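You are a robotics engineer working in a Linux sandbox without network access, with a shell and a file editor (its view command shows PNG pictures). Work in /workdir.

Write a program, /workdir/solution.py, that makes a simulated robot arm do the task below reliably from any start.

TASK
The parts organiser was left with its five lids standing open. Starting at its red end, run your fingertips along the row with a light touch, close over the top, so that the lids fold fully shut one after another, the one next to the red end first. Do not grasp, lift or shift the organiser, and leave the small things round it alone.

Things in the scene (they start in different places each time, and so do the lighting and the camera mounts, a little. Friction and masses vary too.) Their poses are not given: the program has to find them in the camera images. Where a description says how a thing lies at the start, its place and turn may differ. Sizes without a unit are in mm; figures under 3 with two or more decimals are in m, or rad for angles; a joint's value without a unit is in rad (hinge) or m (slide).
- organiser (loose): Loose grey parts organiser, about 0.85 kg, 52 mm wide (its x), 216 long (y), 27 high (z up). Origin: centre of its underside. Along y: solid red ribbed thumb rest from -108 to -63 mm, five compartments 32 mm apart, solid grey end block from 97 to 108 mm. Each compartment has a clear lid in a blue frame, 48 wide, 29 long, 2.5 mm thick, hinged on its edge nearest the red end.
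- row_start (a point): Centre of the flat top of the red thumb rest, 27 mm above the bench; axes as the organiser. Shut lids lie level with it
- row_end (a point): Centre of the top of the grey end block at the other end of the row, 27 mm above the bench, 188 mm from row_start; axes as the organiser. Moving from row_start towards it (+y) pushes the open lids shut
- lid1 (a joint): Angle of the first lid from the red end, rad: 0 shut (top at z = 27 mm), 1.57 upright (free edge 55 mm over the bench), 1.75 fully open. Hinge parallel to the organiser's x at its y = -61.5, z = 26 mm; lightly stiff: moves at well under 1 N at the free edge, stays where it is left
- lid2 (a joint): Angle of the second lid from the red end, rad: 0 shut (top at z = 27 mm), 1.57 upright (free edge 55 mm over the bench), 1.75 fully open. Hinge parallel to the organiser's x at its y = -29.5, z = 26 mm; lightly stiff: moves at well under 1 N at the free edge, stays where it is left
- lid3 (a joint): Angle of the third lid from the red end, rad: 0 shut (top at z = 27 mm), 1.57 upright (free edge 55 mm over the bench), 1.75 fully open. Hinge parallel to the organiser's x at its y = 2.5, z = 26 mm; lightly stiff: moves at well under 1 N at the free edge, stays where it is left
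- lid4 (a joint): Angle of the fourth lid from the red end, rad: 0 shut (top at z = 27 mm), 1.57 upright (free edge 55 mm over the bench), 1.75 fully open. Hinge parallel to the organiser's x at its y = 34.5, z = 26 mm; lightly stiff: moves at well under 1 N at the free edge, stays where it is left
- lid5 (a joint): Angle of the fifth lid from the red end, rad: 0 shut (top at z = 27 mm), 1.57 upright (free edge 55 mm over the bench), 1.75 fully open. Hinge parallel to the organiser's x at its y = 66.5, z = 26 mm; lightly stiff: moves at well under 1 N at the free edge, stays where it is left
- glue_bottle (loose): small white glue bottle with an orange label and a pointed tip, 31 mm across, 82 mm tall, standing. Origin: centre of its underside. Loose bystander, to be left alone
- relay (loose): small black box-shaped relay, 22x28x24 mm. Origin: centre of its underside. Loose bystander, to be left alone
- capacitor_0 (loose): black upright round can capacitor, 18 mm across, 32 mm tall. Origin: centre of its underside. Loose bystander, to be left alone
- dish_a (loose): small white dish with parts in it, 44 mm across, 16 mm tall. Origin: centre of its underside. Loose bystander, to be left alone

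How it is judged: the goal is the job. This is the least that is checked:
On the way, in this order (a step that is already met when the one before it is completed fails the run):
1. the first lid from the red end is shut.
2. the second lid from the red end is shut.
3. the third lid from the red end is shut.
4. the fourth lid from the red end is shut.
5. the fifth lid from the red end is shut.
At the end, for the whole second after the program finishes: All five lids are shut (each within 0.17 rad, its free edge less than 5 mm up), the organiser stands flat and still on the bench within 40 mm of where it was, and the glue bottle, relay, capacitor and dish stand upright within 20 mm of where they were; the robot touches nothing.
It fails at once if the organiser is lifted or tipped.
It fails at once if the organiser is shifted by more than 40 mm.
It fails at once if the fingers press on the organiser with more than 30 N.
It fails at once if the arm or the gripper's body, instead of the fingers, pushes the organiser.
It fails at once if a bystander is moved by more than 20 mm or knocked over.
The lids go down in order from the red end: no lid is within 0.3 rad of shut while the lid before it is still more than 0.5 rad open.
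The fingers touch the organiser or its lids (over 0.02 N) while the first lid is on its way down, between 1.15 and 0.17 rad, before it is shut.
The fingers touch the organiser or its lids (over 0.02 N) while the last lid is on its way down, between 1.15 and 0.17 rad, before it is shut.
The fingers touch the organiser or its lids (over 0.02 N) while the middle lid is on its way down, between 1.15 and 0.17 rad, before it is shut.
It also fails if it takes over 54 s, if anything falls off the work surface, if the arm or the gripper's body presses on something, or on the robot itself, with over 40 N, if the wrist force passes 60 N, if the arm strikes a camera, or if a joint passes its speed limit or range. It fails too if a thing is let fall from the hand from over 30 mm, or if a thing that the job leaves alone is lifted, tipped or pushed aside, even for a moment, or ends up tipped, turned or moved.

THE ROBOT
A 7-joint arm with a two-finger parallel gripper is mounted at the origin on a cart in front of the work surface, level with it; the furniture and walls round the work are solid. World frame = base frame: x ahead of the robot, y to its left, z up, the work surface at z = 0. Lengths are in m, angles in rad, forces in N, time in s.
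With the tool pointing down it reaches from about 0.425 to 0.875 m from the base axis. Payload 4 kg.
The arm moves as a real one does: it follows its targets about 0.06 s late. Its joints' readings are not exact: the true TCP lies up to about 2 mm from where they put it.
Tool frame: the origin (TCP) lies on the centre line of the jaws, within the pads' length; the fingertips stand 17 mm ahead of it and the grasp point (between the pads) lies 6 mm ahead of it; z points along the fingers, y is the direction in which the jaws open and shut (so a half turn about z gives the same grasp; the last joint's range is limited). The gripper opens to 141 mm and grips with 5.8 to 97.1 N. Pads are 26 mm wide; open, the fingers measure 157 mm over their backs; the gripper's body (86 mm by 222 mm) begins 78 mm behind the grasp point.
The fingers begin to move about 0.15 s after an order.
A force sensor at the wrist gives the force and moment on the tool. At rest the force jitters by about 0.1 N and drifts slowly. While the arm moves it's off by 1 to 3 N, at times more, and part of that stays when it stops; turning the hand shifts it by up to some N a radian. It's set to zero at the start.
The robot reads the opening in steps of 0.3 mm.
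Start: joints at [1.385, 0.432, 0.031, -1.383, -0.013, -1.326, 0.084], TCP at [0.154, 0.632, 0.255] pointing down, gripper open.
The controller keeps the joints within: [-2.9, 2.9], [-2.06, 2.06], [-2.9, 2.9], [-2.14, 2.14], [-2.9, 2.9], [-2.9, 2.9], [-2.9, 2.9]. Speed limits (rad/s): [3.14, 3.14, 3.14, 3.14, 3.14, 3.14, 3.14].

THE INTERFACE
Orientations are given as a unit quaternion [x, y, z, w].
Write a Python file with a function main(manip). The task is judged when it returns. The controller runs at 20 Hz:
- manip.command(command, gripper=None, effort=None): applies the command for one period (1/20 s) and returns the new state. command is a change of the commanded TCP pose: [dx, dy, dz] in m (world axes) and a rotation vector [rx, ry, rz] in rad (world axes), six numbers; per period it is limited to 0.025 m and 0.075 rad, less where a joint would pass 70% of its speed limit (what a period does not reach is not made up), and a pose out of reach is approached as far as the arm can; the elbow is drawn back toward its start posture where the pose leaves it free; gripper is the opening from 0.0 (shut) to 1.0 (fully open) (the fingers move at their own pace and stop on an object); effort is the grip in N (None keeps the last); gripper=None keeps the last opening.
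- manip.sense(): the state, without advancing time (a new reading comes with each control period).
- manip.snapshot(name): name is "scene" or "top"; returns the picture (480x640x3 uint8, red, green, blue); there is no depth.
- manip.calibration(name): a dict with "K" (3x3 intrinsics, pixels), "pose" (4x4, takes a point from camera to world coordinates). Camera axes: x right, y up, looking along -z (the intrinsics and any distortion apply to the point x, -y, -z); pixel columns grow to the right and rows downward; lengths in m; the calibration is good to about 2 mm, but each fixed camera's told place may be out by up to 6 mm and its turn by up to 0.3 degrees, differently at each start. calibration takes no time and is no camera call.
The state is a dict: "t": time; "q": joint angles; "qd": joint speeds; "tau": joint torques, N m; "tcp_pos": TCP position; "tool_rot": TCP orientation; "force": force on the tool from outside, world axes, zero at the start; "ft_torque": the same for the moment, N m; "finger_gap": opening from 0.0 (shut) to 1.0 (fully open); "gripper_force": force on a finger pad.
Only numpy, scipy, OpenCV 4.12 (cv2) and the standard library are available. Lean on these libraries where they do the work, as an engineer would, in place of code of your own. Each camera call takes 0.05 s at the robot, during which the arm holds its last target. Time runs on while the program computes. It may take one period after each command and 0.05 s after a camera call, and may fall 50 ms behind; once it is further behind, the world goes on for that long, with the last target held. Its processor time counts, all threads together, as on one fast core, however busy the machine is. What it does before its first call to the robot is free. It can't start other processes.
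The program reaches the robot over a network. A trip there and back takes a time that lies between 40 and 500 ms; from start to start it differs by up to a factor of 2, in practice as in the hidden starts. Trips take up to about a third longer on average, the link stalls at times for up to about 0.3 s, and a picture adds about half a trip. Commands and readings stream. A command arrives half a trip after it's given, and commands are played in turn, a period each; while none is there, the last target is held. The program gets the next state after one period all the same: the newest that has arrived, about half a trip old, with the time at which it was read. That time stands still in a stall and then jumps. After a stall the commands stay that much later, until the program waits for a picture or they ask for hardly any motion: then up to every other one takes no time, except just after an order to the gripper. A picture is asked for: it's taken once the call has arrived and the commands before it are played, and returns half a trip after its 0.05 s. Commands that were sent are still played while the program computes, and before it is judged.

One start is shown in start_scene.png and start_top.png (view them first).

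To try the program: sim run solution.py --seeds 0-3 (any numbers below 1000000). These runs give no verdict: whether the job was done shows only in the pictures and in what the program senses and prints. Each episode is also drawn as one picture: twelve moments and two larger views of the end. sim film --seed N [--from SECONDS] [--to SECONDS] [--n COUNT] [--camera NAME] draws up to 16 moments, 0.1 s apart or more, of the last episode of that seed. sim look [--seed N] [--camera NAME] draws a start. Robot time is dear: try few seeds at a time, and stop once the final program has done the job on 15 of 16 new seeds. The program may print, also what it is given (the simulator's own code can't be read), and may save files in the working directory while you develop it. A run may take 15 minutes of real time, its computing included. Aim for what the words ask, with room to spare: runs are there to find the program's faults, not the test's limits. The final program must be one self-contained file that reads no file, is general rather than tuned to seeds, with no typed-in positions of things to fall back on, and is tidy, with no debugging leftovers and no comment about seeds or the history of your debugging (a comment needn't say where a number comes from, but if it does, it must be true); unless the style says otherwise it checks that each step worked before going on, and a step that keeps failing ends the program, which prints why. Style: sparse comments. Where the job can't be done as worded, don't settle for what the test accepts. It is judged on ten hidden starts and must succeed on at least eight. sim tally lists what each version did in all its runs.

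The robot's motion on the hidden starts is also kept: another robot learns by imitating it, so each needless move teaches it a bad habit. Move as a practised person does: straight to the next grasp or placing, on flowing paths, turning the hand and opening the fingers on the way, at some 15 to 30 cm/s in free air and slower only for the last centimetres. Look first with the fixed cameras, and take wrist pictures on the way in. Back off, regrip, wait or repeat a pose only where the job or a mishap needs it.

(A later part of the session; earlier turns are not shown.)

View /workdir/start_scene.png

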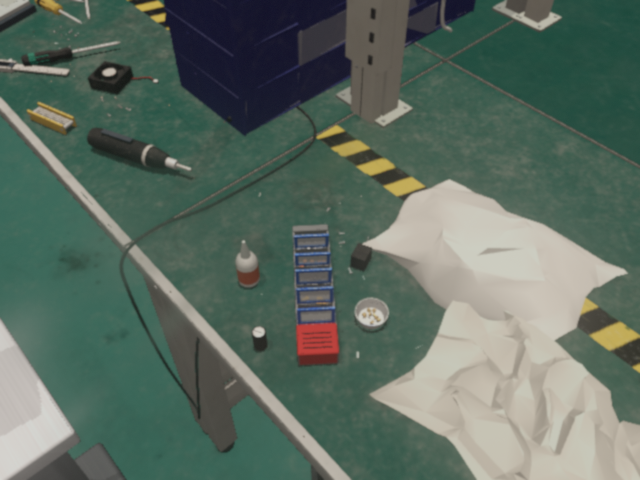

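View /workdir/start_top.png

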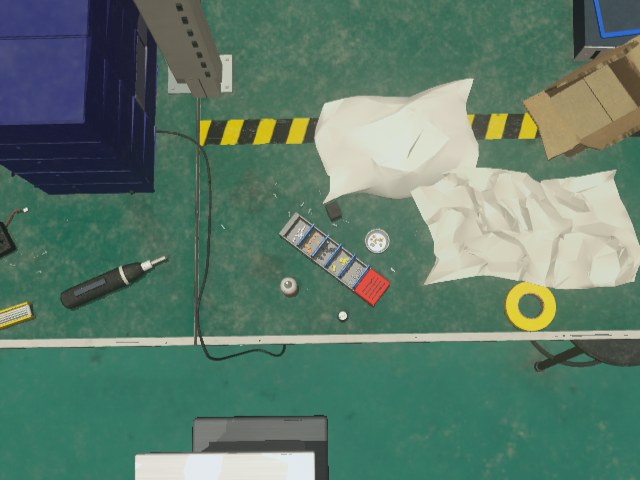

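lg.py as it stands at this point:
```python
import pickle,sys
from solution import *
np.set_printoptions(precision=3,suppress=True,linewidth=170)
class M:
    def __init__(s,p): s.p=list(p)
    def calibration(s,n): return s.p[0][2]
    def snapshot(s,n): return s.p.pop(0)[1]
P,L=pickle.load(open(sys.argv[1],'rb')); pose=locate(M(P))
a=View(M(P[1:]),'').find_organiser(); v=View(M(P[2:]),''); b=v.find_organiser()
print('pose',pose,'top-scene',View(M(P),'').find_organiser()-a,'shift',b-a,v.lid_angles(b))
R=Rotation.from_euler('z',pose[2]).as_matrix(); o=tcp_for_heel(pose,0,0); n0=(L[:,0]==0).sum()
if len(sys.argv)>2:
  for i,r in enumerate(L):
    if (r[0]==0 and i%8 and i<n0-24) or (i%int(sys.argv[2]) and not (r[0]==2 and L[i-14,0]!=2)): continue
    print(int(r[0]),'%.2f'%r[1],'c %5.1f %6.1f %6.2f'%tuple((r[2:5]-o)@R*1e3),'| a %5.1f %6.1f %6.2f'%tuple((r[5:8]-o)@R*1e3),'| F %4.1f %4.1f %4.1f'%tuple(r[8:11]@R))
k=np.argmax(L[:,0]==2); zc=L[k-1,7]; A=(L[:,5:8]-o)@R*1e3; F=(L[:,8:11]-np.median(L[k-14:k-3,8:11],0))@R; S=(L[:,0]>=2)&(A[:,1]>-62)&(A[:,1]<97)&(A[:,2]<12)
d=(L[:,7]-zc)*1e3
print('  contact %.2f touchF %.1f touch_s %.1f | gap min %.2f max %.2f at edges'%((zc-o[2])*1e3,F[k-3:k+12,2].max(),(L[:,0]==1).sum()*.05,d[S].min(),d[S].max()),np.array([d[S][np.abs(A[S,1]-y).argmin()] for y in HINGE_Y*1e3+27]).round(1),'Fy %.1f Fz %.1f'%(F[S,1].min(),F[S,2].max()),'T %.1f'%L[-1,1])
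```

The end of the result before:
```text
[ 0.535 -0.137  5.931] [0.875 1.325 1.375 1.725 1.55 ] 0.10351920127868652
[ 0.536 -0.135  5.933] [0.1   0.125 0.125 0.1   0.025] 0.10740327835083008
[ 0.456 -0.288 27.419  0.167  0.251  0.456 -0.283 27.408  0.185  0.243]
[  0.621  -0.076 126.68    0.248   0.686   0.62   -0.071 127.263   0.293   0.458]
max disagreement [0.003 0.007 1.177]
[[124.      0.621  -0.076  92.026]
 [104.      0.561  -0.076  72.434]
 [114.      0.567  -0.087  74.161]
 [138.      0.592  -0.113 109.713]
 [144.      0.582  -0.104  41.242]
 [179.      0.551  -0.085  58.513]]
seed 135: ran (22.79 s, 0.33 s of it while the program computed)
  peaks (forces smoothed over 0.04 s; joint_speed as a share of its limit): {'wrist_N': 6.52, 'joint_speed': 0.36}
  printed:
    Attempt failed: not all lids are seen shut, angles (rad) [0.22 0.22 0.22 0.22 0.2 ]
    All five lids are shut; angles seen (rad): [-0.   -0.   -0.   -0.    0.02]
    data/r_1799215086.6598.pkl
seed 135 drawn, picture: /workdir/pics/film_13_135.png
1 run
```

```bash
cd /workdir; cat solution.py; sim run solution.py --seeds 2000-2007
```

```text
"""Shut the organiser's five lids with one stroke of the fingertips, starting at its red end."""
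import cv2
import numpy as np
from scipy.interpolate import BSpline, interp1d
from scipy.ndimage import map_coordinates
from scipy.optimize import minimize
from scipy.spatial.transform import Rotation, Slerp

DT = 0.05
UP = np.array([0.0, 0.0, 1.0])

# The organiser in its own frame.
TOP = 0.027
HINGE_Y = -0.0615 + 0.032 * np.arange(5)
HINGE_Z = 0.026
REST = np.array([[x, y, z] for x in (-0.026, 0.026) for y in (-0.108, -0.063) for z in (0, TOP)])
LID_ANGLES = np.arange(-0.1, 1.86, 0.025)
SHUT = 0.15

# The tilt makes a ramp of the flat fingertips: their raised front edge meets each lid
# well above its hinge, and their rear edge, the heel, lays it flat.
TILT = np.radians(12)
HEEL_START_Y = -0.099
HEEL_END_Y = 0.096
HEIGHT_DOUBT = 0.004
# A heel that rubs drags the organiser, so it skims just over the shut lids.
RELEASE = 0.0025
SKIM = 0.0008
FINGER_GAP = 0.03

SWING_RADIUS = 0.47
TRAVEL_SPEED = 0.28
STROKE_SPEED = 0.05
TOUCH_SPEED = 0.003
TOUCH_FORCE = 1.2
LIGHT_FORCE = 2.0
JAM_FORCE = 10.0
TRIES = 3


class Failure(Exception):
    pass


def to_world(pose, points):
    """pose is the organiser's (x, y, yaw)."""
    return np.asarray(points) @ Rotation.from_euler("z", pose[2]).as_matrix().T + [pose[0], pose[1], 0]


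def lid_outlines(inset):
    """Points round each lid, `inset` from its edges, indexed [lid, angle, point]."""
    ends = [(x, r) for x in np.linspace(-0.017, 0.017, 7) for r in (inset, 0.029 - inset)]
    sides = [(x, r) for x in (inset - 0.024, 0.024 - inset) for r in np.linspace(0.007, 0.022, 4)]
    x, r = np.array(ends + sides).T
    y = HINGE_Y[:, None, None] + r * np.cos(LID_ANGLES[:, None])
    z = HINGE_Z + r * np.sin(LID_ANGLES[:, None])
    return np.stack(np.broadcast_arrays(x, y, z), axis=-1)


FRAMES = lid_outlines(0.002)
PANES = lid_outlines(0.0055)


def sample(channel, pixels):
    return map_coordinates(channel, [pixels[..., 1], pixels[..., 0]], order=1)


def maximise(score, pose):
    simplex = pose + np.vstack([np.zeros(3), np.diag([0.003, 0.003, 0.03])])
    options = dict(initial_simplex=simplex, xatol=3e-4, fatol=5e-4, maxfev=120)
    return minimize(lambda p: -score(p), pose, method="Nelder-Mead", options=options).x


class View:
    """A picture, reduced to how red and how blue each pixel is."""

    def __init__(self, manip, name):
        calibration = manip.calibration(name)
        self.K, self.T = np.array(calibration["K"]), np.array(calibration["pose"])
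        r, g, b = cv2.split(manip.snapshot(name).astype(np.float32))
        self.red = np.clip((r - np.maximum(g, b)) / (r + 10), 0, 0.7)
        blue = cv2.GaussianBlur(np.clip((b - np.maximum(r, g)) / (b + 25), 0, 1), (0, 0), 0.7)
        self.blue = cv2.morphologyEx(blue, cv2.MORPH_TOPHAT, np.ones((15, 15), np.uint8))  # thin things only
        self.tint = cv2.GaussianBlur(b - r, (0, 0), 0.5)

    def project(self, pose, points):
        p = ((to_world(pose, points) - self.T[:3, 3]) @ self.T[:3, :3] * [1, -1, -1]) @ self.K.T
        return p[..., :2] / p[..., 2:]

    def unproject(self, pixel, height):
        ray = self.T[:3, :3] @ (np.linalg.solve(self.K, [*pixel, 1]) * [1, -1, -1])
        return self.T[:3, 3] + ray * (height - self.T[2, 3]) / ray[2]

    def blueness(self, pose, outlines):
        return sample(self.blue, self.project(pose, outlines)).mean(axis=-1)

    def rest_contrast(self, pose):
        """Red just inside the thumb rest's outline less red just outside it."""
        hull = cv2.convexHull(self.project(pose, REST).astype(np.float32))[:, 0]
        sides = np.roll(hull, -1, axis=0) - hull
        lengths = np.linalg.norm(sides, axis=1) + 1e-6
        out = 1.2 * (sides[:, ::-1] * [1, -1] / lengths[:, None])[:, None]
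        rim = hull[:, None] + sides[:, None] * np.linspace(0.1, 0.9, 7)[:, None]
        return np.average((sample(self.red, rim - out) - sample(self.red, rim + out)).mean(axis=1), weights=lengths)

    def match(self, pose, stride=4):
        return self.blueness(pose, FRAMES[:, ::stride]).max(axis=1).mean() + 0.3 * self.rest_contrast(pose)

    def find_organiser(self):
        """The pose of a row of blue frames leading away from a red block, or None."""
        _, _, stats, centres = cv2.connectedComponentsWithStats((self.red > 0.4).astype(np.uint8))
        guesses = []
        for centre in centres[1:][stats[1:, cv2.CC_STAT_AREA] > 150]:
            rest = self.unproject(centre, 0.6 * TOP)
            for yaw in np.radians(np.arange(0, 360, 4)):
                origin = rest - to_world([0, 0, yaw], REST.mean(axis=0))
                guesses.append(np.array([origin[0], origin[1], yaw]))
        if not guesses:
            return None
        pose = maximise(self.match, max(guesses, key=lambda p: self.match(p, stride=12)))
        seen = np.median(self.blueness(pose, FRAMES).max(axis=1)) > 0.1 and self.rest_contrast(pose) > 0.08
        return pose if seen else None

    def lid_angles(self, pose):
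        """Each lid's angle, from the edge between its frame and its pane; nan where it is not seen."""
        def contrast(p):
            frames, panes = (sample(self.tint, self.project(p, o)).mean(axis=-1) for o in (FRAMES, PANES))
            return (frames - panes) / 255

        best = contrast(maximise(lambda p: contrast(p).max(axis=1).mean(), pose))
        return np.where(best.max(axis=1) > 0.03, LID_ANGLES[best.argmax(axis=1)], np.nan)


def locate(manip):
    for _ in range(TRIES):
        poses = [View(manip, name).find_organiser() for name in ("top", "scene")]
        poses = np.array([p for p in poses if p is not None])
        if len(poses) and np.ptp(poses[:, :2], axis=0).max() < 0.03:
            return np.array([*poses[:, :2].mean(axis=0), np.angle(np.exp(1j * poses[:, 2]).sum())])
    raise Failure("the cameras do not show the organiser, or disagree on its place")


class Arm:
    """Turns poses into the controller's increments; `trim` is added to every height."""

    def __init__(self, manip):
        self.manip = manip
        self.state = manip.sense()
        self.pos = self.sent = np.array(self.state["tcp_pos"])
        self.rot = Rotation.from_quat(self.state["tool_rot"])
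        self.trim = 0.0
        self.fresh = True
        self.forces = []

    def step(self, pos, rot=None, gripper=None):
        rot = self.rot if rot is None else rot
        target = pos + self.trim * UP
        state = self.manip.command([*(target - self.sent), *(rot * self.rot.inv()).as_rotvec()], gripper=gripper)
        self.fresh = state["t"] > self.state["t"]
        self.state, self.pos, self.sent, self.rot = state, pos, target, rot
        if self.fresh:
            self.forces.append(np.array(state["force"]))

    @property
    def height(self):
        return self.state["tcp_pos"][2]

    def resting_force(self):
        return np.median(self.forces[-14:-3], axis=0)


def hand_rotation(pose, current):
    """Fingers side by side across the row, tips leading; the nearer of the two half turns."""
    s, c = np.sin(TILT), np.cos(TILT)
    rot = Rotation.from_euler("z", pose[2]) * Rotation.from_matrix([[0, 1, 0], [c, 0, s], [s, 0, -c]])
    return min((rot, rot * Rotation.from_euler("z", np.pi)), key=lambda r: (r * current.inv()).magnitude())


def tcp_for_heel(pose, y, above):
    """Where the TCP is when the heel is `above` the organiser's top at `y` along the row."""
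    s, c = np.sin(TILT), np.cos(TILT)
    tip, half_pad = 0.017, 0.013
    return to_world(pose, [0, y - tip * s + half_pad * c, TOP + above + tip * c + half_pad * s])


def spline(controls):
    knots = np.r_[0, 0, 0, np.linspace(0, 1, len(controls) - 2), 1, 1, 1]
    return BSpline(knots, np.array(controls), 3)(np.linspace(0, 1, 400))


def paced(path, speed, first_speed=0.0, last_speed=0.01, accel=0.45, braking=3.0):
    """Yields a point and the share of the path covered for each period, slowing for bends and the end."""
    along = np.r_[0, np.cumsum(np.linalg.norm(np.diff(path, axis=0), axis=1))]
    point, length = interp1d(along, path, axis=0), along[-1]
    bend = np.linalg.norm(np.gradient(np.gradient(path, along, axis=0), along, axis=0), axis=1)
    limit = np.minimum(np.sqrt(1.5 * accel / (bend + 1e-6)), last_speed + braking * (length - along))
    limit = np.sqrt(np.minimum.accumulate((limit**2 + 2 * accel * along)[::-1])[::-1] - 2 * accel * along)
    s, v = 0.0, first_speed
    while s < length:
        v = min(v + accel * DT, speed, np.interp(s, along, limit))
        s = min(s + v * DT, length)
        yield point(s), s / length


def approach(arm, pose, from_afar):
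    """Come down behind the first lid; from afar, swing round close to the base, clear of the furniture."""
    def polar(p):
        return np.array([np.arctan2(p[1], p[0]), np.hypot(p[0], p[1]), p[2]])

    start = polar(arm.pos)
    landing = [polar(tcp_for_heel(pose, HEEL_START_Y - back, above))
               for back, above in ((0.024, 0.12), (0.022, 0.05), (0.0, HEIGHT_DOUBT))]
    swing = [[start[0] + share * (landing[0][0] - start[0]), min(SWING_RADIUS, landing[0][1]), start[2]]
             for share in (0.25, 0.5, 0.78) if from_afar]
    azimuth, reach, z = spline([start, *swing, *landing]).T
    path = np.c_[reach * np.cos(azimuth), reach * np.sin(azimuth), z]
    turn = Slerp([0, 1], Rotation.concatenate([arm.rot, hand_rotation(pose, arm.rot)]))

    # The arm starts sagging below its target; the level stretch of the swing shows by how much.
    rises, gripper = [], FINGER_GAP
    for point, share in paced(path, TRAVEL_SPEED, last_speed=TOUCH_SPEED):
        u = min(1.0, share / 0.92)
        arm.step(point, turn(u * u * (3 - 2 * u)), gripper)
        gripper = None
        if from_afar and point[2] > start[2] - 0.0002:
            rises.append(arm.height - start[2])
        elif from_afar:
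            arm.trim -= 0.15 * (arm.trim + np.median(rises[len(rises) // 3:]))


def touch_rest(arm, pose):
    """Feel for the thumb rest; returns the TCP height at which the heel meets it, or None."""
    lowest = tcp_for_heel(pose, HEEL_START_Y, -HEIGHT_DOUBT - 0.001)[2]
    while arm.pos[2] > lowest:
        if arm.forces[-1][2] - arm.resting_force()[2] > TOUCH_FORCE:
            return arm.height
        arm.step(arm.pos - UP * TOUCH_SPEED * DT * arm.fresh)
    return None


def stroke(arm, pose, contact_height):
    """Ease off the thumb rest and skim along the row. Returns False if the fingers jam."""
    free = arm.resting_force()
    row = to_world([0, 0, pose[2]], [0, 1, 0])
    begin, end = (tcp_for_heel(pose, y, 0) for y in (HEEL_START_Y, HEEL_END_Y))

    def height_at(point):
        return contact_height + np.interp((point - begin) @ row, [0.015, 0.05], [RELEASE, SKIM])

    for _ in range(3):
        arm.step(np.array([*begin[:2], height_at(begin)]))
    path = np.linspace(begin, end, 50)
    for point, share in paced(path, STROKE_SPEED, last_speed=STROKE_SPEED, accel=0.12):
        arm.step(np.array([*point[:2], height_at(point)]))
        if share < 0.1 or not arm.fresh:
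            continue
        force = arm.forces[-1] - free
        if np.linalg.norm(force) > JAM_FORCE:
            return False
        low = np.clip(height_at(arm.state["tcp_pos"]) - arm.height, -0.001, 0.001)
        arm.trim += (0.08 if low > 0 else 0.03) * low
        if force[2] > LIGHT_FORCE and arm.height < contact_height + SKIM:
            arm.trim += 0.00015
    return True


def lift_off(arm, pose, flowing):
    ahead = arm.pos + to_world([0, 0, pose[2]], [0, 0.01 * flowing, 0])
    path = spline([arm.pos, ahead + 0.0002 * UP, ahead + 0.025 * UP, ahead + 0.08 * UP])
    for point, _ in paced(path, 0.18, first_speed=STROKE_SPEED * flowing, braking=8.0):
        arm.step(point)


def shut_lids(manip):
    pose = locate(manip)
    arm = Arm(manip)
    for attempt in range(TRIES):
        approach(arm, pose, from_afar=attempt == 0)
        contact_height = touch_rest(arm, pose)
        stroked = contact_height is not None and stroke(arm, pose, contact_height)
        lift_off(arm, pose, flowing=stroked)

        view = View(manip, "scene")
        seen = view.find_organiser()
        angles = np.full(5, np.nan) if seen is None else view.lid_angles(seen)
        if contact_height is None:
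            trouble = "the fingertips did not meet the thumb rest"
        elif not stroked:
            trouble = "the fingertips jammed on the row"
        elif not np.all(angles < SHUT):
            trouble = f"not all lids are seen shut, angles (rad) {angles.round(2)}"
        else:
            print("All five lids are shut; angles seen (rad):", angles.round(2))
            return
        print("Attempt failed:", trouble)
        pose = pose if seen is None else seen
    raise Failure(trouble)


def main(manip):
    try:
        shut_lids(manip)
    except Failure as failure:
        print("Gave up:", failure)
seed 2000: ran (14.52 s, 0.06 s of it while the program computed)
  peaks (forces smoothed over 0.04 s; joint_speed as a share of its limit): {'wrist_N': 8.74, 'joint_speed': 0.22}
  printed:
    All five lids are shut; angles seen (rad): [-0.   -0.    0.12  0.02 -0.03]
seed 2001: ran (13.13 s, 0.1 s of it while the program computed)
  peaks (forces smoothed over 0.04 s; joint_speed as a share of its limit): {'wrist_N': 10.06, 'joint_speed': 0.33}
  printed:
    All five lids are shut; angles seen (rad): [-0.05 -0.03 -0.    0.02  0.02]
seed 2002: ran (13.12 s, 0.07 s of it while the program computed)
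  peaks (forces smoothed over 0.04 s; joint_speed as a share of its limit): {'wrist_N': 3.19, 'joint_speed': 0.23}
  printed:
    All five lids are shut; angles seen (rad): [-0.    0.05 -0.    0.02 -0.  ]
seed 2003: ran (13.64 s, 0.07 s of it while the program computed)
  peaks (forces smoothed over 0.04 s; joint_speed as a share of its limit): {'wrist_N': 8.37, 'joint_speed': 0.33}
  printed:
    All five lids are shut; angles seen (rad): [-0.03 -0.   -0.    0.02  0.02]
seed 2004: ran (24.12 s, 0.08 s of it while the program computed)
  peaks (forces smoothed over 0.04 s; joint_speed as a share of its limit): {'wrist_N': 11.21, 'joint_speed': 0.3}
  printed:
    Attempt failed: not all lids are seen shut, angles (rad) [nan nan nan nan nan]
    All five lids are shut; angles seen (rad): [-0.   -0.   -0.   -0.   -0.03]
seed 2005: ran (13.86 s, 0.06 s of it while the program computed)
  peaks (forces smoothed over 0.04 s; joint_speed as a share of its limit): {'wrist_N': 5.66, 'joint_speed': 0.28}
  printed:
    All five lids are shut; angles seen (rad): [-0.03 -0.   -0.    0.02 -0.  ]
seed 2006: ran (13.63 s, 0.07 s of it while the program computed)
  peaks (forces smoothed over 0.04 s; joint_speed as a share of its limit): {'wrist_N': 5.33, 'joint_speed': 0.22}
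  printed:
    All five lids are shut; angles seen (rad): [ 0.07 -0.   -0.03 -0.03 -0.05]
seed 2007: ran (14.1 s, 0.07 s of it while the program computed)
  peaks (forces smoothed over 0.04 s; joint_speed as a share of its limit): {'wrist_N': 4.5, 'joint_speed': 0.22}
  printed:
    All five lids are shut; angles seen (rad): [-0.03 -0.03 -0.    0.02 -0.  ]
seed 2000 drawn, picture: /workdir/pics/film_21_2000.png
seed 2001 drawn, picture: /workdir/pics/film_21_2001.png
seed 2002 drawn, picture: /workdir/pics/film_21_2002.png
seed 2003 drawn, picture: /workdir/pics/film_21_2003.png
seed 2004 drawn, picture: /workdir/pics/film_21_2004.png
seed 2005 drawn, picture: /workdir/pics/film_21_2005.png
seed 2006 drawn, picture: /workdir/pics/film_21_2006.png
seed 2007 drawn, picture: /workdir/pics/film_21_2007.png
8 run
```

View /workdir/pics/film_21_2004.png

```bash
cd /workdir; (sed 's/^TRIES = 3/TRIES = 1/' solution.py; cat hook.py) > exp.py; sim run exp.py --seeds 2000,2004 | tee out.txt; set -- $(grep -o 'data/r_.*pkl' out.txt); python3 lg.py $1 2 | grep -v '^0'; python3 - $1 $2 <<'E'
import pickle,sys
from solution import *
np.set_printoptions(precision=4,suppress=True,linewidth=170)
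P,L=pickle.load(open(sys.argv[1],'rb')); print(L[L[:,0]==2][::5][:,[1,7,14,15,16,17,18,19,20]])
P,L=pickle.load(open(sys.argv[2],'rb'))
cv2.imwrite('m.png',np.hstack([P[1][1],P[2][1]])[...,::-1])
E
```

View /workdir/m.png

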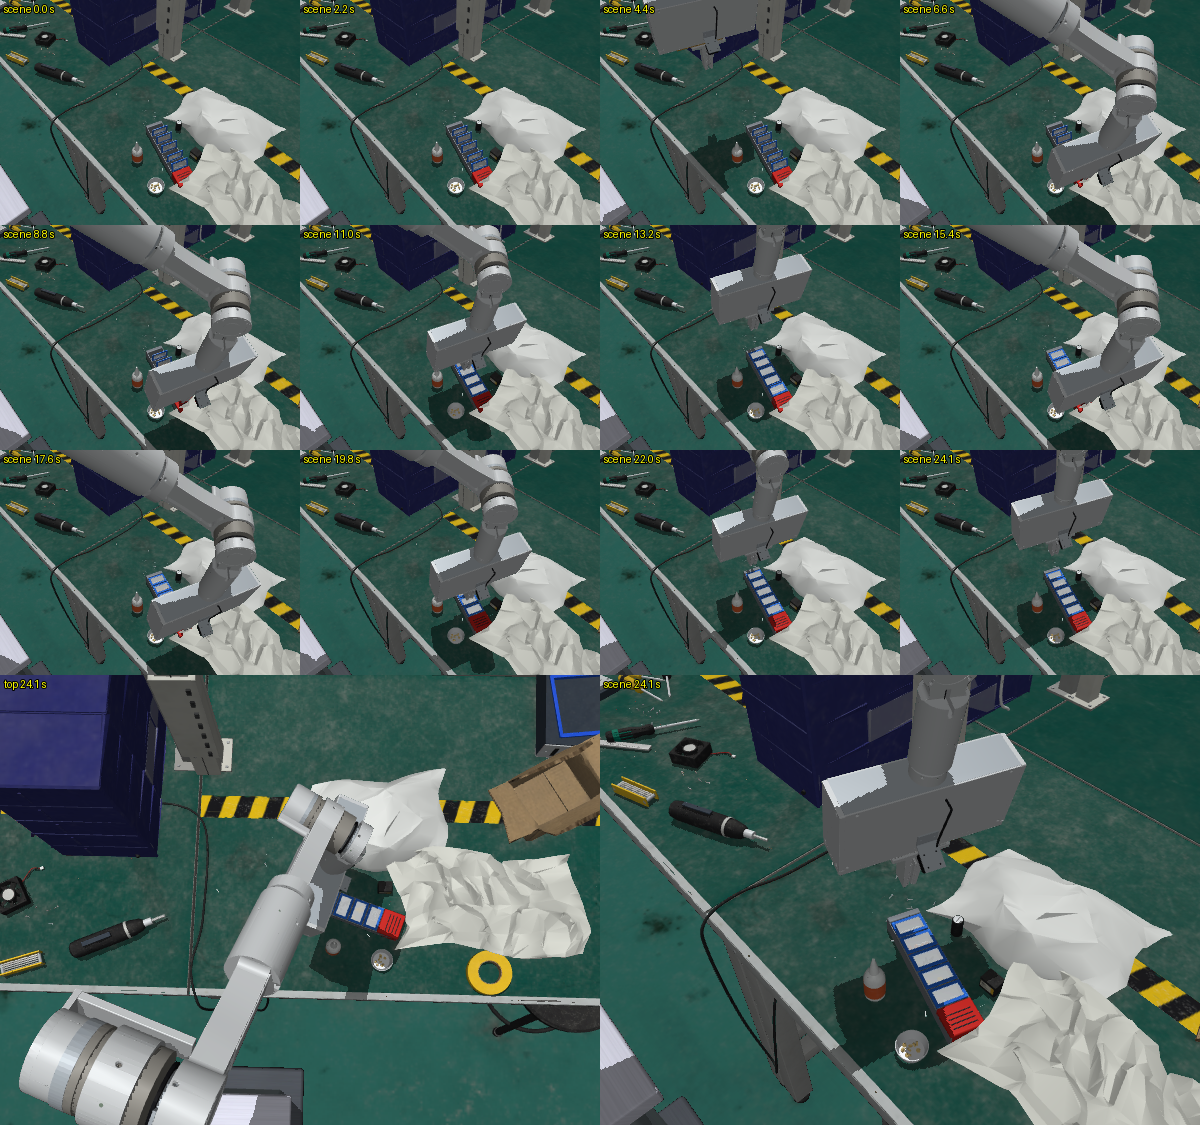

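```text
seed 2000: ran (14.57 s, 0.17 s of it while the program computed)
  peaks (forces smoothed over 0.04 s; joint_speed as a share of its limit): {'wrist_N': 8.23, 'joint_speed': 0.22}
  printed:
    All five lids are shut; angles seen (rad): [ 0.02 -0.    0.12  0.02 -0.  ]
    data/r_1799215166.9609.pkl
seed 2004: ran (15.1 s, 0.17 s of it while the program computed)
  peaks (forces smoothed over 0.04 s; joint_speed as a share of its limit): {'wrist_N': 11.21, 'joint_speed': 0.3}
  printed:
    Attempt failed: not all lids are seen shut, angles (rad) [nan nan nan nan nan]
    Gave up: not all lids are seen shut, angles (rad) [nan nan nan nan nan]
    data/r_1799215167.1494.pkl
seed 2000 drawn, picture: /workdir/pics/film_23_2000.png
seed 2004 drawn, picture: /workdir/pics/film_23_2004.png
2 run
pose [ 0.459 -0.173 -0.611] top-scene [-0.004  0.004  0.01 ] shift [ 0.    -0.    -0.004] [ 0.025 -0.     0.125  0.025 -0.   ]
1 6.22 c  -0.0  -99.0   3.70 | a   0.0  -96.8   4.65 | F  0.4  0.5 -0.3
1 6.35 c  -0.0  -99.0   3.40 | a   0.1  -97.1   3.94 | F  0.4  0.2 -0.5
1 6.43 c  -0.0  -99.0   3.10 | a   0.2  -97.2   3.61 | F  0.2  0.1 -0.3
1 6.54 c  -0.0  -99.0   2.80 | a   0.2  -97.3   3.26 | F  0.5  0.1 -0.5
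1 6.64 c  -0.0  -99.0   2.50 | a   0.1  -97.6   2.94 | F  0.1  0.2 -0.3
1 6.68 c  -0.0  -99.0   2.20 | a   0.1  -97.6   2.81 | F  0.1  0.2 -0.2
1 6.85 c  -0.0  -99.0   1.90 | a   0.1  -97.8   2.30 | F  0.1  0.5 -0.6
1 6.94 c  -0.0  -99.0   1.60 | a   0.1  -97.8   2.03 | F  0.1  0.1 -0.3
1 7.05 c  -0.0  -99.0   1.30 | a   0.1  -97.8   1.71 | F  0.1  0.2 -0.2
1 7.15 c  -0.0  -99.0   1.00 | a   0.1  -97.8   1.43 | F  0.2  0.4 -0.3
1 7.25 c  -0.0  -99.0   0.70 | a   0.1  -97.8   1.16 | F  0.1  0.4 -0.1
1 7.33 c  -0.0  -99.0   0.40 | a   0.1  -97.8   1.01 | F -0.1  0.2  1.6
2 7.38 c  -0.0  -99.0   3.51 | a   0.1  -97.8   0.96 | F -0.4  0.3  2.8
2 7.42 c  -0.0  -99.0   3.51 | a   0.1  -97.8   0.90 | F -0.4  0.3  4.1
2 7.48 c  -0.0  -99.0   3.51 | a   0.1  -97.8   0.86 | F -0.5 -0.0  5.2
2 7.55 c  -0.0  -98.7   3.51 | a   0.1  -97.8   0.81 | F -0.0 -0.1  6.3
2 7.60 c  -0.0  -98.1   3.51 | a   0.1  -97.8   0.79 | F  0.0  0.1  7.1
2 7.64 c   0.0  -97.2   3.51 | a   0.1  -97.8   0.77 | F  0.1  0.2  8.1
2 7.69 c  -0.0  -96.0   3.51 | a   0.1  -97.8   0.75 | F -0.1  0.7  8.8
2 7.75 c  -0.0  -94.5   3.51 | a   0.1  -97.8   0.97 | F -0.2  0.4  1.7
2 7.80 c   0.0  -92.7   3.51 | a   0.1  -97.9   0.93 | F  0.3  2.1  3.0
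2 7.85 c   0.0  -90.6   3.51 | a   0.1  -97.8   0.95 | F  0.1  1.5  2.8
2 7.90 c  -0.0  -88.2   3.51 | a   0.1  -97.8   0.96 | F  0.6  0.9  2.2
2 7.95 c   0.0  -85.7   3.51 | a   0.1  -97.8   1.12 | F  0.4  0.1 -0.2
2 8.00 c   0.0  -83.2   3.47 | a  -0.1  -97.5   1.29 | F  0.5 -0.1 -0.7
2 8.05 c   0.0  -80.7   3.35 | a  -0.2  -97.1   1.52 | F  0.3  0.1 -0.4
2 8.14 c  -0.0  -75.7   3.11 | a  -0.5  -96.0   2.02 | F  0.7 -1.4 -0.7
2 8.25 c  -0.0  -70.7   2.87 | a  -0.3  -89.7   2.47 | F  0.5 -0.3 -0.4
2 8.35 c   0.0  -65.7   2.62 | a  -0.3  -84.4   2.58 | F  0.1 -0.9 -0.6
2 8.44 c  -0.0  -60.7   2.38 | a  -0.2  -79.4   2.53 | F -0.3 -0.2 -0.4
2 8.54 c  -0.0  -55.7   2.14 | a   0.1  -72.1   2.57 | F  0.5  0.6 -0.8
2 8.61 c  -0.0  -50.7   1.90 | a   0.0  -68.0   2.54 | F  0.7  0.1 -0.4
2 8.74 c   0.0  -45.7   1.81 | a   0.0  -60.9   2.44 | F  0.8 -0.1 -0.2
2 8.84 c   0.0  -40.7   1.81 | a   0.1  -58.1   2.35 | F  0.4 -2.0  1.1
2 8.95 c  -0.0  -35.7   1.81 | a   0.1  -53.5   2.04 | F  0.2 -1.4 -0.6
2 9.03 c   0.0  -30.7   1.81 | a   0.1  -48.9   1.85 | F  0.4 -1.0 -0.4
2 9.05 c   0.0  -25.7   1.81 | a   0.0  -48.0   1.82 | F  0.7 -0.9 -0.4
2 9.24 c   0.0  -20.7   1.81 | a  -0.0  -36.3   1.93 | F  0.0 -0.2 -0.4
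2 9.35 c  -0.0  -15.7   1.81 | a  -0.5  -31.1   1.90 | F -0.3 -0.7 -0.5
2 9.45 c   0.0  -10.7   1.81 | a  -0.7  -29.5   1.87 | F -0.5 -0.6  0.5
2 9.55 c   0.0   -5.7   1.81 | a  -0.1  -29.1   1.70 | F  0.1 -0.8  0.5
2 9.65 c   0.0   -0.7   1.81 | a  -0.2  -24.7   1.57 | F -0.0 -1.6  1.2
2 9.74 c  -0.0    4.3   1.81 | a  -0.7  -19.7   1.39 | F -0.4 -0.8  0.3
2 9.82 c  -0.0    9.3   1.81 | a  -1.3  -14.7   1.23 | F  0.1 -0.1 -0.1
2 9.93 c   0.0   14.3   1.81 | a  -1.4   -8.9   1.29 | F -0.0 -0.3 -0.4
2 10.05 c   0.0   19.3   1.81 | a  -0.9   -0.5   1.80 | F -0.1 -0.3 -0.5
2 10.13 c   0.0   24.3   1.81 | a  -0.6    3.7   2.08 | F -0.3 -0.6  0.0
2 10.25 c   0.0   29.3   1.81 | a  -0.3    7.2   2.24 | F -0.3 -2.7 -0.1
2 10.35 c   0.0   34.3   1.81 | a   0.1   11.8   2.55 | F  0.1 -0.5 -0.1
2 10.44 c  -0.0   39.3   1.81 | a   0.5   17.2   2.95 | F  0.6  0.0  0.2
2 10.52 c   0.0   44.3   1.81 | a   0.5   21.9   3.26 | F  0.3 -0.5  0.0
2 10.63 c   0.0   49.3   1.81 | a   0.4   28.6   3.61 | F  0.6  0.1 -0.7
2 10.75 c  -0.0   54.3   1.81 | a   0.4   34.0   3.27 | F -0.2 -0.3 -0.4
2 10.83 c  -0.0   59.3   1.81 | a   0.2   37.9   2.89 | F -0.1 -0.2 -0.4
2 10.95 c   0.0   64.3   1.81 | a   0.3   41.5   2.37 | F -0.2 -1.4  0.1
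2 11.03 c   0.0   69.3   1.81 | a   0.3   46.0   2.13 | F  0.4 -0.6  0.8
2 11.12 c   0.0   74.3   1.81 | a   0.2   51.0   2.07 | F -0.2 -0.4  0.8
2 11.25 c   0.0   79.3   1.81 | a  -0.1   59.1   1.99 | F  0.3 -0.1 -0.0
2 11.33 c   0.0   84.3   1.81 | a  -0.1   63.1   1.89 | F  0.3  0.1 -0.4
2 11.45 c   0.0   89.3   1.81 | a   0.1   68.0   1.84 | F -0.0 -0.7  0.4
2 11.55 c  -0.0   94.3   1.81 | a   0.1   73.1   1.80 | F  0.1 -0.0 -0.1
3 11.62 c   0.0   99.0   2.81 | a   0.1   76.9   1.77 | F -0.0  0.5 -0.4
3 11.75 c   0.0  102.6   8.97 | a   0.0   83.2   1.74 | F -0.0 -0.1 -0.4
3 11.85 c  -0.0  104.7  20.54 | a   0.0   88.1   1.73 | F -0.5 -0.0 -0.6
3 11.95 c   0.0  105.6  36.78 | a   0.0   93.1   1.73 | F  0.4  0.2 -0.0
3 12.04 c   0.0  105.9  54.49 | a  -0.2   97.6   1.77 | F  0.2  0.4 -0.7
3 12.09 c  -0.0  106.0  68.28 | a  -0.7   99.7   2.33 | F  0.3 -0.1 -0.1
3 12.24 c   0.0  106.0  77.06 | a  -1.8  105.1  10.10 | F  0.3  0.1 -1.3
3 12.34 c   0.0  106.0  80.90 | a  -1.7  108.0  24.27 | F -0.5 -0.1 -0.3
3 12.41 c   0.0  106.0  81.81 | a  -1.6  109.2  36.22 | F  1.7  1.0 -0.2
  contact 1.01 touchF 9.1 touch_s 1.2 | gap min 0.17 max 2.60 at edges [0.9 0.8 2.6 0.9 0.7] Fy -2.9 Fz 1.5 T 12.4
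[[ 7.375   0.0473 -0.3662  0.4387 -0.2999 -1.9671  0.4786 -0.818  -1.9417]
 [ 7.6417  0.0471 -0.3699  0.4385 -0.2962 -1.9672  0.4775 -0.8184 -1.941 ]
 [ 7.9     0.0473 -0.3695  0.4375 -0.2942 -1.9674  0.4728 -0.8178 -1.935 ]
 [ 8.1417  0.0484 -0.3681  0.4336 -0.2908 -1.9692  0.4696 -0.8176 -1.9212]
 [ 8.3917  0.0489 -0.3424  0.4295 -0.2845 -1.9718  0.4653 -0.8102 -1.8929]
 [ 8.6083  0.0489 -0.32    0.4276 -0.2792 -1.9736  0.471  -0.8036 -1.8704]
 [ 8.8917  0.0486 -0.2968  0.4261 -0.2742 -1.975   0.4651 -0.7955 -1.8425]
 [ 9.05    0.0482 -0.2825  0.4261 -0.2701 -1.9755  0.4653 -0.791  -1.8256]
 [ 9.4     0.0483 -0.2521  0.4251 -0.264  -1.9754  0.4699 -0.7852 -1.7983]
 [ 9.65    0.0479 -0.2404  0.4249 -0.2606 -1.9754  0.4616 -0.7789 -1.7717]
 [ 9.875   0.0475 -0.2191  0.425  -0.2552 -1.9753  0.4621 -0.7747 -1.7472]
 [10.1333  0.0484 -0.1946  0.425  -0.2497 -1.9712  0.4648 -0.7695 -1.7195]
 [10.4     0.0491 -0.1744  0.425  -0.2442 -1.9672  0.457  -0.7645 -1.6894]
 [10.6333  0.0499 -0.1544  0.425  -0.2381 -1.9633  0.4591 -0.7605 -1.6627]
 [10.9     0.049  -0.1342  0.4287 -0.2316 -1.9588  0.4508 -0.7557 -1.6333]
 [11.1167  0.0484 -0.118   0.4316 -0.2255 -1.9546  0.4482 -0.7517 -1.609 ]
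 [11.4     0.0482 -0.0967  0.4349 -0.217  -1.9483  0.4453 -0.747  -1.577 ]]
```

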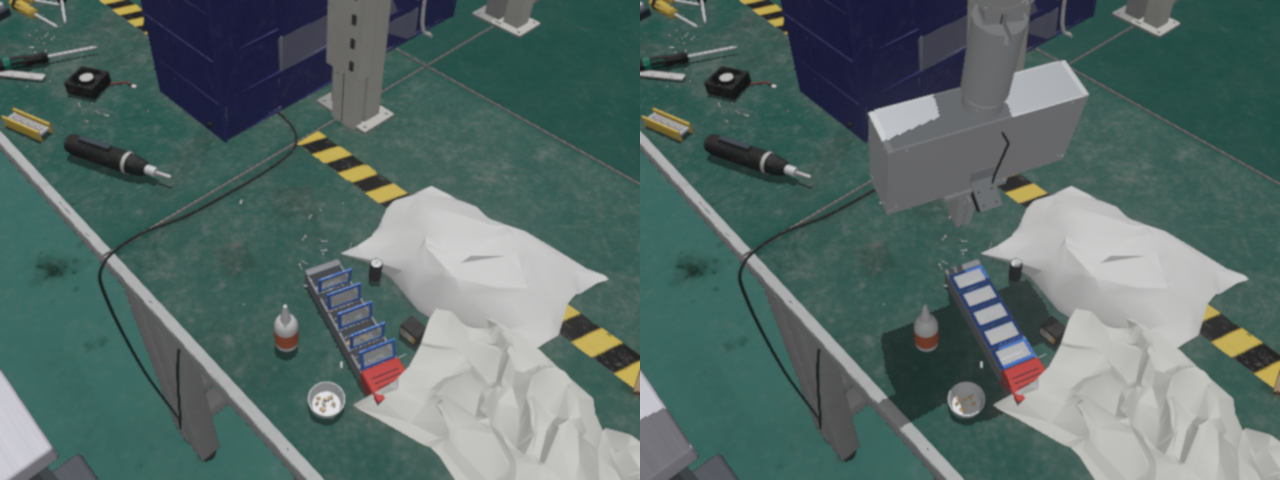

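```bash
cd /workdir; f=data/r_1799215167.1494.pkl; python3 - $f <<'E'
import pickle,sys
from solution import *
np.set_printoptions(precision=4,suppress=True,linewidth=170)
class M:
    def __init__(s,p): s.p=list(p)
    def calibration(s,n): return s.p[0][2]
    def snapshot(s,n): return s.p.pop(0)[1]
P,L=pickle.load(open(sys.argv[1],'rb'))
for i in range(3):
    v=View(M(P[i:]),''); p=v.find_organiser(); print(p, None if p is None else (v.match(p),v.rest_contrast(p),v.blueness(p,FRAMES).max(1)))
pose=locate(M(P)); R=Rotation.from_euler('z',pose[2]).as_matrix(); o=tcp_for_heel(pose,0,0); n0=(L[:,0]==0).sum()
for i,r in enumerate(L):
    if i>n0-6 and i%2==0: print(int(r[0]),'%.2f'%r[1],'c %5.1f %6.1f %6.2f'%tuple((r[2:5]-o)@R*1e3),'| a %5.1f %6.1f %6.2f'%tuple((r[5:8]-o)@R*1e3),'| F %4.1f %4.1f %4.1f'%tuple(r[8:11]@R))
T=[]
for i,(x,y) in zip(range(3),((390,250),(355,335),(355,335))):
    v=View(M(P[i:]),''); p=v.find_organiser(); im=cv2.resize(P[i][1][...,::-1],None,fx=3,fy=3,interpolation=cv2.INTER_CUBIC)
    if p is not None:
        k=v.blueness(p,FRAMES).argmax(1)
        for u in v.project(p,np.vstack([REST]+[FRAMES[j,k[j]] for j in range(5)])): cv2.circle(im,tuple((u*3+1).round().astype(int)),1,(0,255,255),-1)
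    T.append(im[y*3-280:y*3+280,x*3-280:x*3+280])
cv2.imwrite('m.png',np.hstack(T))
E
```

View /workdir/m.png

```text
[ 0.5167 -0.287   5.9724] (np.float32(0.2514189), np.float32(0.2686149), array([0.1745, 0.1774, 0.1692, 0.1787, 0.1601], dtype=float32))
[ 0.5163 -0.2968  5.9543] (np.float32(0.30769286), np.float32(0.21805015), array([0.2697, 0.2325, 0.2463, 0.2468, 0.2194], dtype=float32))
None None
0 6.41 c   0.0  -99.3   4.69 | a   1.3  -99.2  10.47 | F -0.1  0.3 -0.0
0 6.50 c   0.0  -99.1   4.25 | a   1.4  -97.8   8.33 | F -0.0 -0.1  0.2
0 6.61 c  -0.0  -99.0   4.00 | a   1.4  -96.6   6.16 | F -0.1  0.6 -0.3
1 6.71 c  -0.0  -99.0   3.70 | a   0.7  -97.3   4.44 | F  0.2 -0.7 -0.7
1 6.79 c  -0.0  -99.0   3.40 | a   0.2  -97.8   3.18 | F  0.1  0.0 -0.4
1 6.84 c  -0.0  -99.0   3.10 | a  -0.1  -98.0   2.48 | F  0.3  0.1 -0.3
1 7.00 c  -0.0  -99.0   2.80 | a  -0.3  -98.1   1.72 | F -0.1  0.2  0.1
1 7.08 c  -0.0  -99.0   2.50 | a  -0.2  -98.2   1.97 | F  0.1  0.3 -0.4
1 7.17 c  -0.0  -99.0   2.20 | a   0.0  -98.1   2.30 | F  0.2  0.3 -0.2
1 7.17 c  -0.0  -99.0   2.05 | a   0.0  -98.1   2.30 | F  0.2  0.3 -0.2
1 7.37 c  -0.0  -99.0   1.90 | a   0.3  -98.0   2.44 | F -0.0 -0.2 -0.4
1 7.51 c  -0.0  -99.0   1.60 | a   0.4  -97.9   2.19 | F  0.0 -0.0 -0.6
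1 7.58 c  -0.0  -99.0   1.30 | a   0.4  -97.9   2.00 | F  0.1  0.1 -0.5
1 7.69 c  -0.0  -99.0   1.00 | a   0.4  -97.8   1.71 | F -0.0  0.3 -0.3
1 7.78 c  -0.0  -99.0   0.70 | a   0.4  -97.8   1.67 | F -0.0  0.2  0.2
1 7.87 c  -0.0  -99.0   0.40 | a   0.5  -97.8   1.63 | F -0.2  0.1  0.8
2 8.01 c  -0.0  -99.0   4.13 | a   0.5  -97.9   1.50 | F -0.8  0.7  3.2
2 8.11 c  -0.0  -98.7   4.13 | a   0.4  -97.8   1.45 | F -0.7  0.5  4.2
2 8.21 c  -0.0  -97.2   4.13 | a   0.4  -97.8   1.39 | F -0.8  0.3  6.1
2 8.29 c  -0.0  -94.5   4.13 | a   0.4  -97.8   1.36 | F -0.6  0.4  6.8
2 8.39 c  -0.0  -90.6   4.13 | a   0.5  -97.9   1.56 | F -0.2  0.8  1.3
2 8.51 c   0.0  -85.7   4.13 | a   1.2  -98.4   3.37 | F  0.1  0.2 -0.4
2 8.58 c  -0.0  -80.7   3.97 | a   0.9  -98.1   3.14 | F  0.5 -0.2 -0.3
2 8.70 c  -0.0  -75.7   3.72 | a  -0.1  -97.1   3.24 | F -0.1  0.0 -0.1
2 8.77 c  -0.0  -70.7   3.48 | a  -1.0  -96.2   3.39 | F -0.0  0.1 -0.5
2 8.84 c  -0.0  -65.7   3.24 | a  -1.6  -95.2   3.45 | F -0.3 -0.8 -0.4
2 8.99 c  -0.0  -60.7   3.00 | a  -0.4  -85.8   3.62 | F  0.0 -0.1 -0.9
2 9.09 c  -0.0  -55.7   2.75 | a   0.1  -79.9   3.49 | F  0.1 -1.2 -0.8
2 9.21 c  -0.0  -50.7   2.51 | a   0.2  -74.1   3.37 | F  0.4 -1.4 -0.7
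2 9.30 c  -0.0  -45.7   2.43 | a   0.4  -68.8   3.27 | F  0.4 -0.3 -0.2
2 9.41 c  -0.0  -40.7   2.43 | a   0.5  -63.1   3.10 | F -0.2  0.4 -0.2
2 9.51 c  -0.0  -35.7   2.43 | a   0.5  -58.0   2.94 | F  0.3 -0.2 -0.3
2 9.60 c   0.0  -30.7   2.43 | a   0.5  -53.6   2.79 | F  0.3 -0.5  0.2
2 9.68 c   0.0  -25.7   2.43 | a   0.4  -51.1   2.76 | F  0.4 -1.1  0.4
2 9.81 c  -0.0  -20.7   2.43 | a  -0.0  -45.0   2.55 | F  0.3 -0.9 -0.5
2 9.88 c  -0.0  -15.7   2.43 | a  -0.0  -41.1   2.52 | F  0.7 -0.7 -0.6
2 9.99 c  -0.0  -10.7   2.43 | a   0.5  -33.2   2.55 | F -0.3  0.3  0.1
2 10.07 c  -0.0   -5.7   2.43 | a   0.6  -28.7   2.55 | F -0.2  0.2  0.2
2 10.16 c  -0.0   -0.7   2.43 | a   0.6  -24.6   2.54 | F -0.0  0.3 -0.4
2 10.31 c  -0.0    4.3   2.43 | a   0.6  -18.9   2.60 | F  0.3 -1.4 -0.2
2 10.39 c  -0.0    9.3   2.43 | a   0.3  -16.0   2.58 | F  0.2 -1.2 -0.2
2 10.48 c   0.0   14.3   2.43 | a   0.0  -10.9   2.49 | F -0.2 -0.8 -0.4
2 10.58 c  -0.0   19.3   2.43 | a   0.4   -4.3   2.52 | F  0.0 -1.2 -0.3
2 10.69 c  -0.0   24.3   2.43 | a   0.6    2.0   2.50 | F  0.4  0.1 -0.3
2 10.81 c  -0.0   29.3   2.43 | a   0.6    7.8   2.49 | F  0.2 -0.3 -0.3
2 10.90 c  -0.0   34.3   2.43 | a   0.6   11.6   2.58 | F -0.4 -0.5 -0.5
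2 10.94 c   0.0   39.3   2.43 | a   0.5   12.9   2.53 | F  0.5 -1.0 -0.1
2 11.11 c   0.0   44.3   2.43 | a   0.1   20.3   2.44 | F  0.4 -0.4  0.1
2 11.21 c  -0.0   49.3   2.43 | a   0.3   26.5   2.46 | F -0.0  0.0 -0.0
2 11.29 c  -0.0   54.3   2.43 | a   0.5   32.0   2.47 | F  0.3 -0.0 -0.3
2 11.40 c  -0.0   59.3   2.43 | a   0.5   37.6   2.46 | F -0.2  0.4 -0.3
2 11.51 c  -0.0   64.3   2.43 | a   0.6   42.3   2.54 | F -0.4 -0.1 -0.1
2 11.57 c  -0.0   69.3   2.43 | a   0.5   43.6   2.58 | F  0.2 -3.7  0.4
2 11.70 c  -0.0   74.3   2.43 | a   0.3   49.7   2.41 | F  0.1 -1.0 -0.4
2 11.79 c   0.0   79.3   2.43 | a   0.2   55.1   2.37 | F  0.1 -0.9 -0.6
2 11.88 c   0.0   84.3   2.43 | a   0.4   61.5   2.45 | F -0.3  0.9 -0.4
2 12.00 c  -0.0   89.3   2.43 | a   0.5   67.8   2.44 | F -0.0  0.4 -0.5
2 12.07 c  -0.0   94.3   2.43 | a   0.5   71.3   2.43 | F  0.4  0.0 -0.2
3 12.14 c   0.0   99.0   3.42 | a   0.6   74.2   2.51 | F  0.1 -0.4 -0.0
3 12.28 c   0.0  102.6   9.58 | a   0.5   80.9   2.47 | F -0.3 -0.4 -0.2
3 12.38 c  -0.0  104.7  21.16 | a   0.4   85.4   2.44 | F -0.8 -0.0 -0.1
3 12.44 c   0.0  105.6  37.39 | a   0.4   88.6   2.43 | F -0.2  0.7  0.3
3 12.60 c   0.0  105.9  55.11 | a   0.4   96.4   2.43 | F -0.3  0.2 -0.4
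3 12.71 c   0.0  106.0  68.90 | a   0.6  101.3   4.07 | F  1.1  0.1 -0.8
3 12.72 c   0.0  106.0  77.68 | a   0.8  102.0   4.82 | F  2.0  0.0 -0.7
3 12.90 c   0.0  106.0  81.52 | a  -1.9  108.9  21.83 | F -0.4  0.3 -1.3
3 13.01 c   0.0  106.0  82.43 | a  -0.7  111.9  40.78 | F -0.8  0.7 -0.4
```

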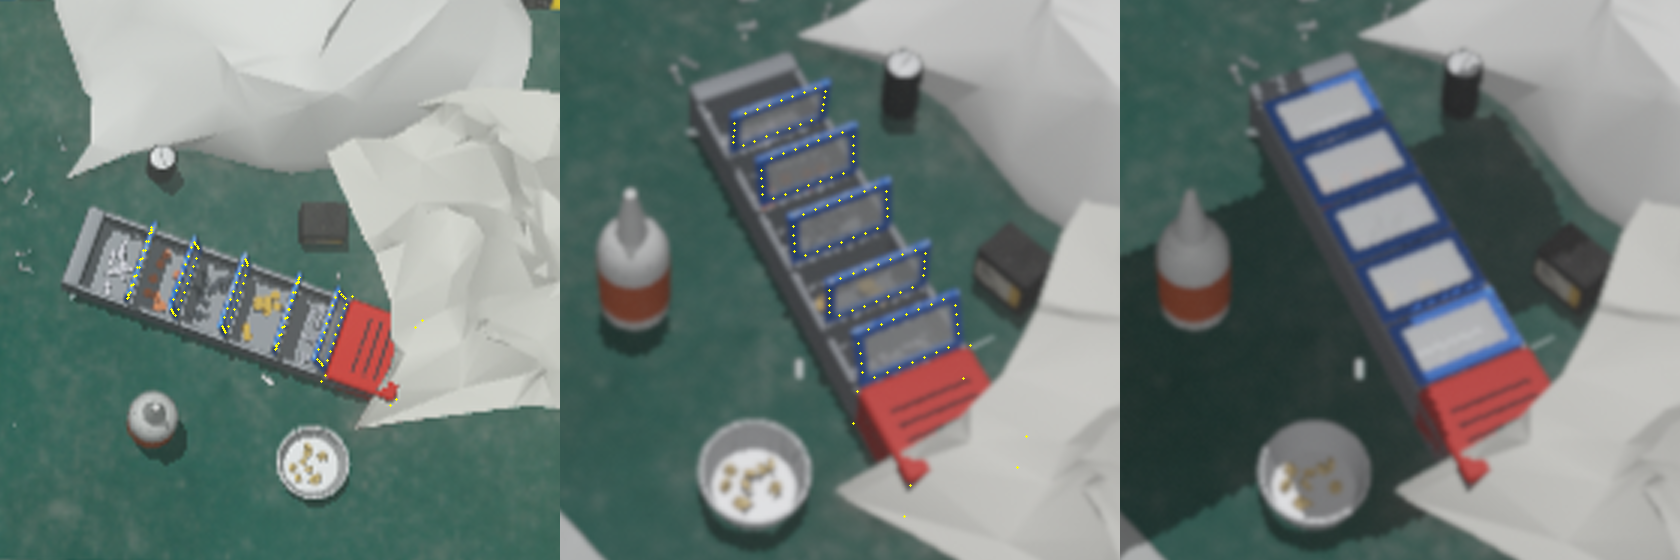

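```bash
cd /workdir; python3 - <<'E'
import cv2,numpy as np
f=cv2.imread('pics/film_21_2004.png')
T=[cv2.resize(f[r*225+105:r*225+205,c*300+125:c*300+215],None,fx=5,fy=5,interpolation=cv2.INTER_CUBIC) for r,c in((0,0),(1,2),(2,2),(2,3))]
cv2.imwrite('m.png',np.hstack(T))
s=open('solution.py').read()
def rep(a,b):
    global s
    assert s.count(a)==1,a
    s=s.replace(a,b)
a=s.index("    def find_organiser"); b=s.index("        seen = np.median")
s=s[:a]+'''    def find_organiser(self):
        """The pose of a row of blue frames leading away from a red block, or None."""
        _, _, stats, centres = cv2.connectedComponentsWithStats((self.red > 0.4).astype(np.uint8))
        rests = [self.unproject(c, 0.6 * TOP)[:2] for c in centres[1:][stats[1:, cv2.CC_STAT_AREA] > 150]]
        if not rests:
            return None

        def best_of(rests, yaws, offsets):
            guesses = [np.array([*(rest - to_world([0, 0, yaw], REST.mean(axis=0) + offset)[:2]), yaw])
                       for rest in rests for yaw in yaws for offset in offsets]
            return sorted(guesses, key=lambda p: -self.match(p, stride=12))

        # The block may be partly covered, so its visible centre is only a rough guide.
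        yaw = best_of(rests, np.radians(np.arange(0, 360, 5)), [np.zeros(3)])[0][2]
        offsets = [(x, y, 0) for x in (-0.008, 0, 0.008) for y in np.arange(-0.004, 0.017, 0.004)]
        guesses = best_of(rests, yaw + np.radians(np.arange(-9, 10, 3)), offsets)
        pose = max((maximise(self.match, p) for p in guesses[:3]), key=self.match)
'''+s[b:]
s=s.replace("def best_of(rests, yaws, offsets):","def ranked(yaws, offsets):").replace("best_of(rests, ","ranked(")
open('solution.py','w').write(s)
E
cat > t8.py <<'E'
import pickle,glob,time
from solution import *
np.set_printoptions(precision=3,suppress=True,linewidth=170)
class M:
    def __init__(s,im,c): s.snapshot=lambda n:im; s.calibration=lambda n:c
rng=np.random.default_rng(0)
for f in sorted(glob.glob('data/r_*')):
    P,L=pickle.load(open(f,'rb')); o=[]; bad=[]
    for i in (0,1,-1):
        t=time.time(); v=View(M(*P[i][1:]),''); p=v.find_organiser(); t=time.time()-t; o.append(p)
        for k in range(4):
            im=P[i][1].copy(); y0,y1=rng.uniform(-.105,-.078,2)
            cv2.fillPoly(im,[v.project(p,np.array([[-.04,y0,.027],[.04,y1,.027],[.05,-.16,0],[-.05,-.16,0]])).astype(np.int32)],(200,200,195))
            q=View(M(im,P[i][2]),'').find_organiser(); bad.append(-1 if q is None else round(np.abs(q-p)[:2].max()*1e3))
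    print(o[0]-o[1],o[2]-o[1],v.lid_angles(p),round(t,2),bad)
E
python3 t8.py; python3 t5.py
```

View /workdir/m.png

```text
[ 0.004 -0.012 -0.006] [-0.005  0.033  0.052] [-0.     0.025  0.05   0.075  0.175] 0.12 [0, 0, 0, 0, 1, 1, 1, 1, 0, 0, 1, 0]
[ 0.005 -0.001  0.002] [-0.    -0.    -0.001] [-0.05  -0.025 -0.025 -0.    -0.025] 0.13 [2, -1, -1, 1, 0, 1, 0, 1, 0, 0, 0, 0]
[ 0.004 -0.012 -0.006] [-0.002 -0.     0.016] [0.025 0.05  0.075 0.1   0.075] 0.12 [0, 0, 0, 0, 1, 1, 1, 1, 0, 1, 0, 1]
[ 0.001 -0.005  0.004] [-0.001  0.    -0.001] [ 0.025  0.025 -0.     0.025 -0.   ] 0.12 [0, 1, 0, 0, 1, 1, 1, 1, 1, -1, 1, -1]
[0.005 0.007 0.003] [ 0.    -0.001 -0.002] [0.025 0.05  0.05  0.05  0.025] 0.12 [0, 1, 0, 0, 1, 1, 1, 1, 1, 1, 1, 1]
[-0.003 -0.007  0.007] [-0.    -0.     0.003] [-0.    -0.    -0.    -0.     0.025] 0.08 [0, 0, 0, 0, 1, 1, 1, 1, 1, 1, 1, 1]
[-0.004  0.004  0.009] [ 0.    -0.    -0.004] [ 0.025 -0.     0.125  0.025 -0.   ] 0.12 [0, 0, 0, 0, 0, 1, 1, 1, 1, 1, 1, 1]
[0.    0.01  0.018] [-0.  0. -0.] [ 0.025  0.025 -0.    -0.    -0.025] 0.12 [0, 0, 0, 0, 0, 0, 0, 0, 0, 0, 0, 0]
[ 0.535 -0.137  5.931] [0.875 1.325 1.375 1.725 1.55 ] 0.181443452835083
[ 0.536 -0.135  5.933] [0.1   0.125 0.125 0.1   0.025] 0.17157196998596191
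[ 0.456 -0.288 27.417  0.167  0.251  0.456 -0.283 27.417  0.185  0.243]
[  0.621  -0.076 126.685   0.248   0.686   0.62   -0.071 127.283   0.293   0.458]
max disagreement [0.003 0.007 1.169]
[[124.      0.621  -0.076  92.033]
 [104.      0.56   -0.076  72.452]
 [114.      0.567  -0.087  74.16 ]
 [138.      0.592  -0.113 109.718]
 [144.      0.582  -0.104  41.231]
 [179.      0.551  -0.085  58.511]]
```

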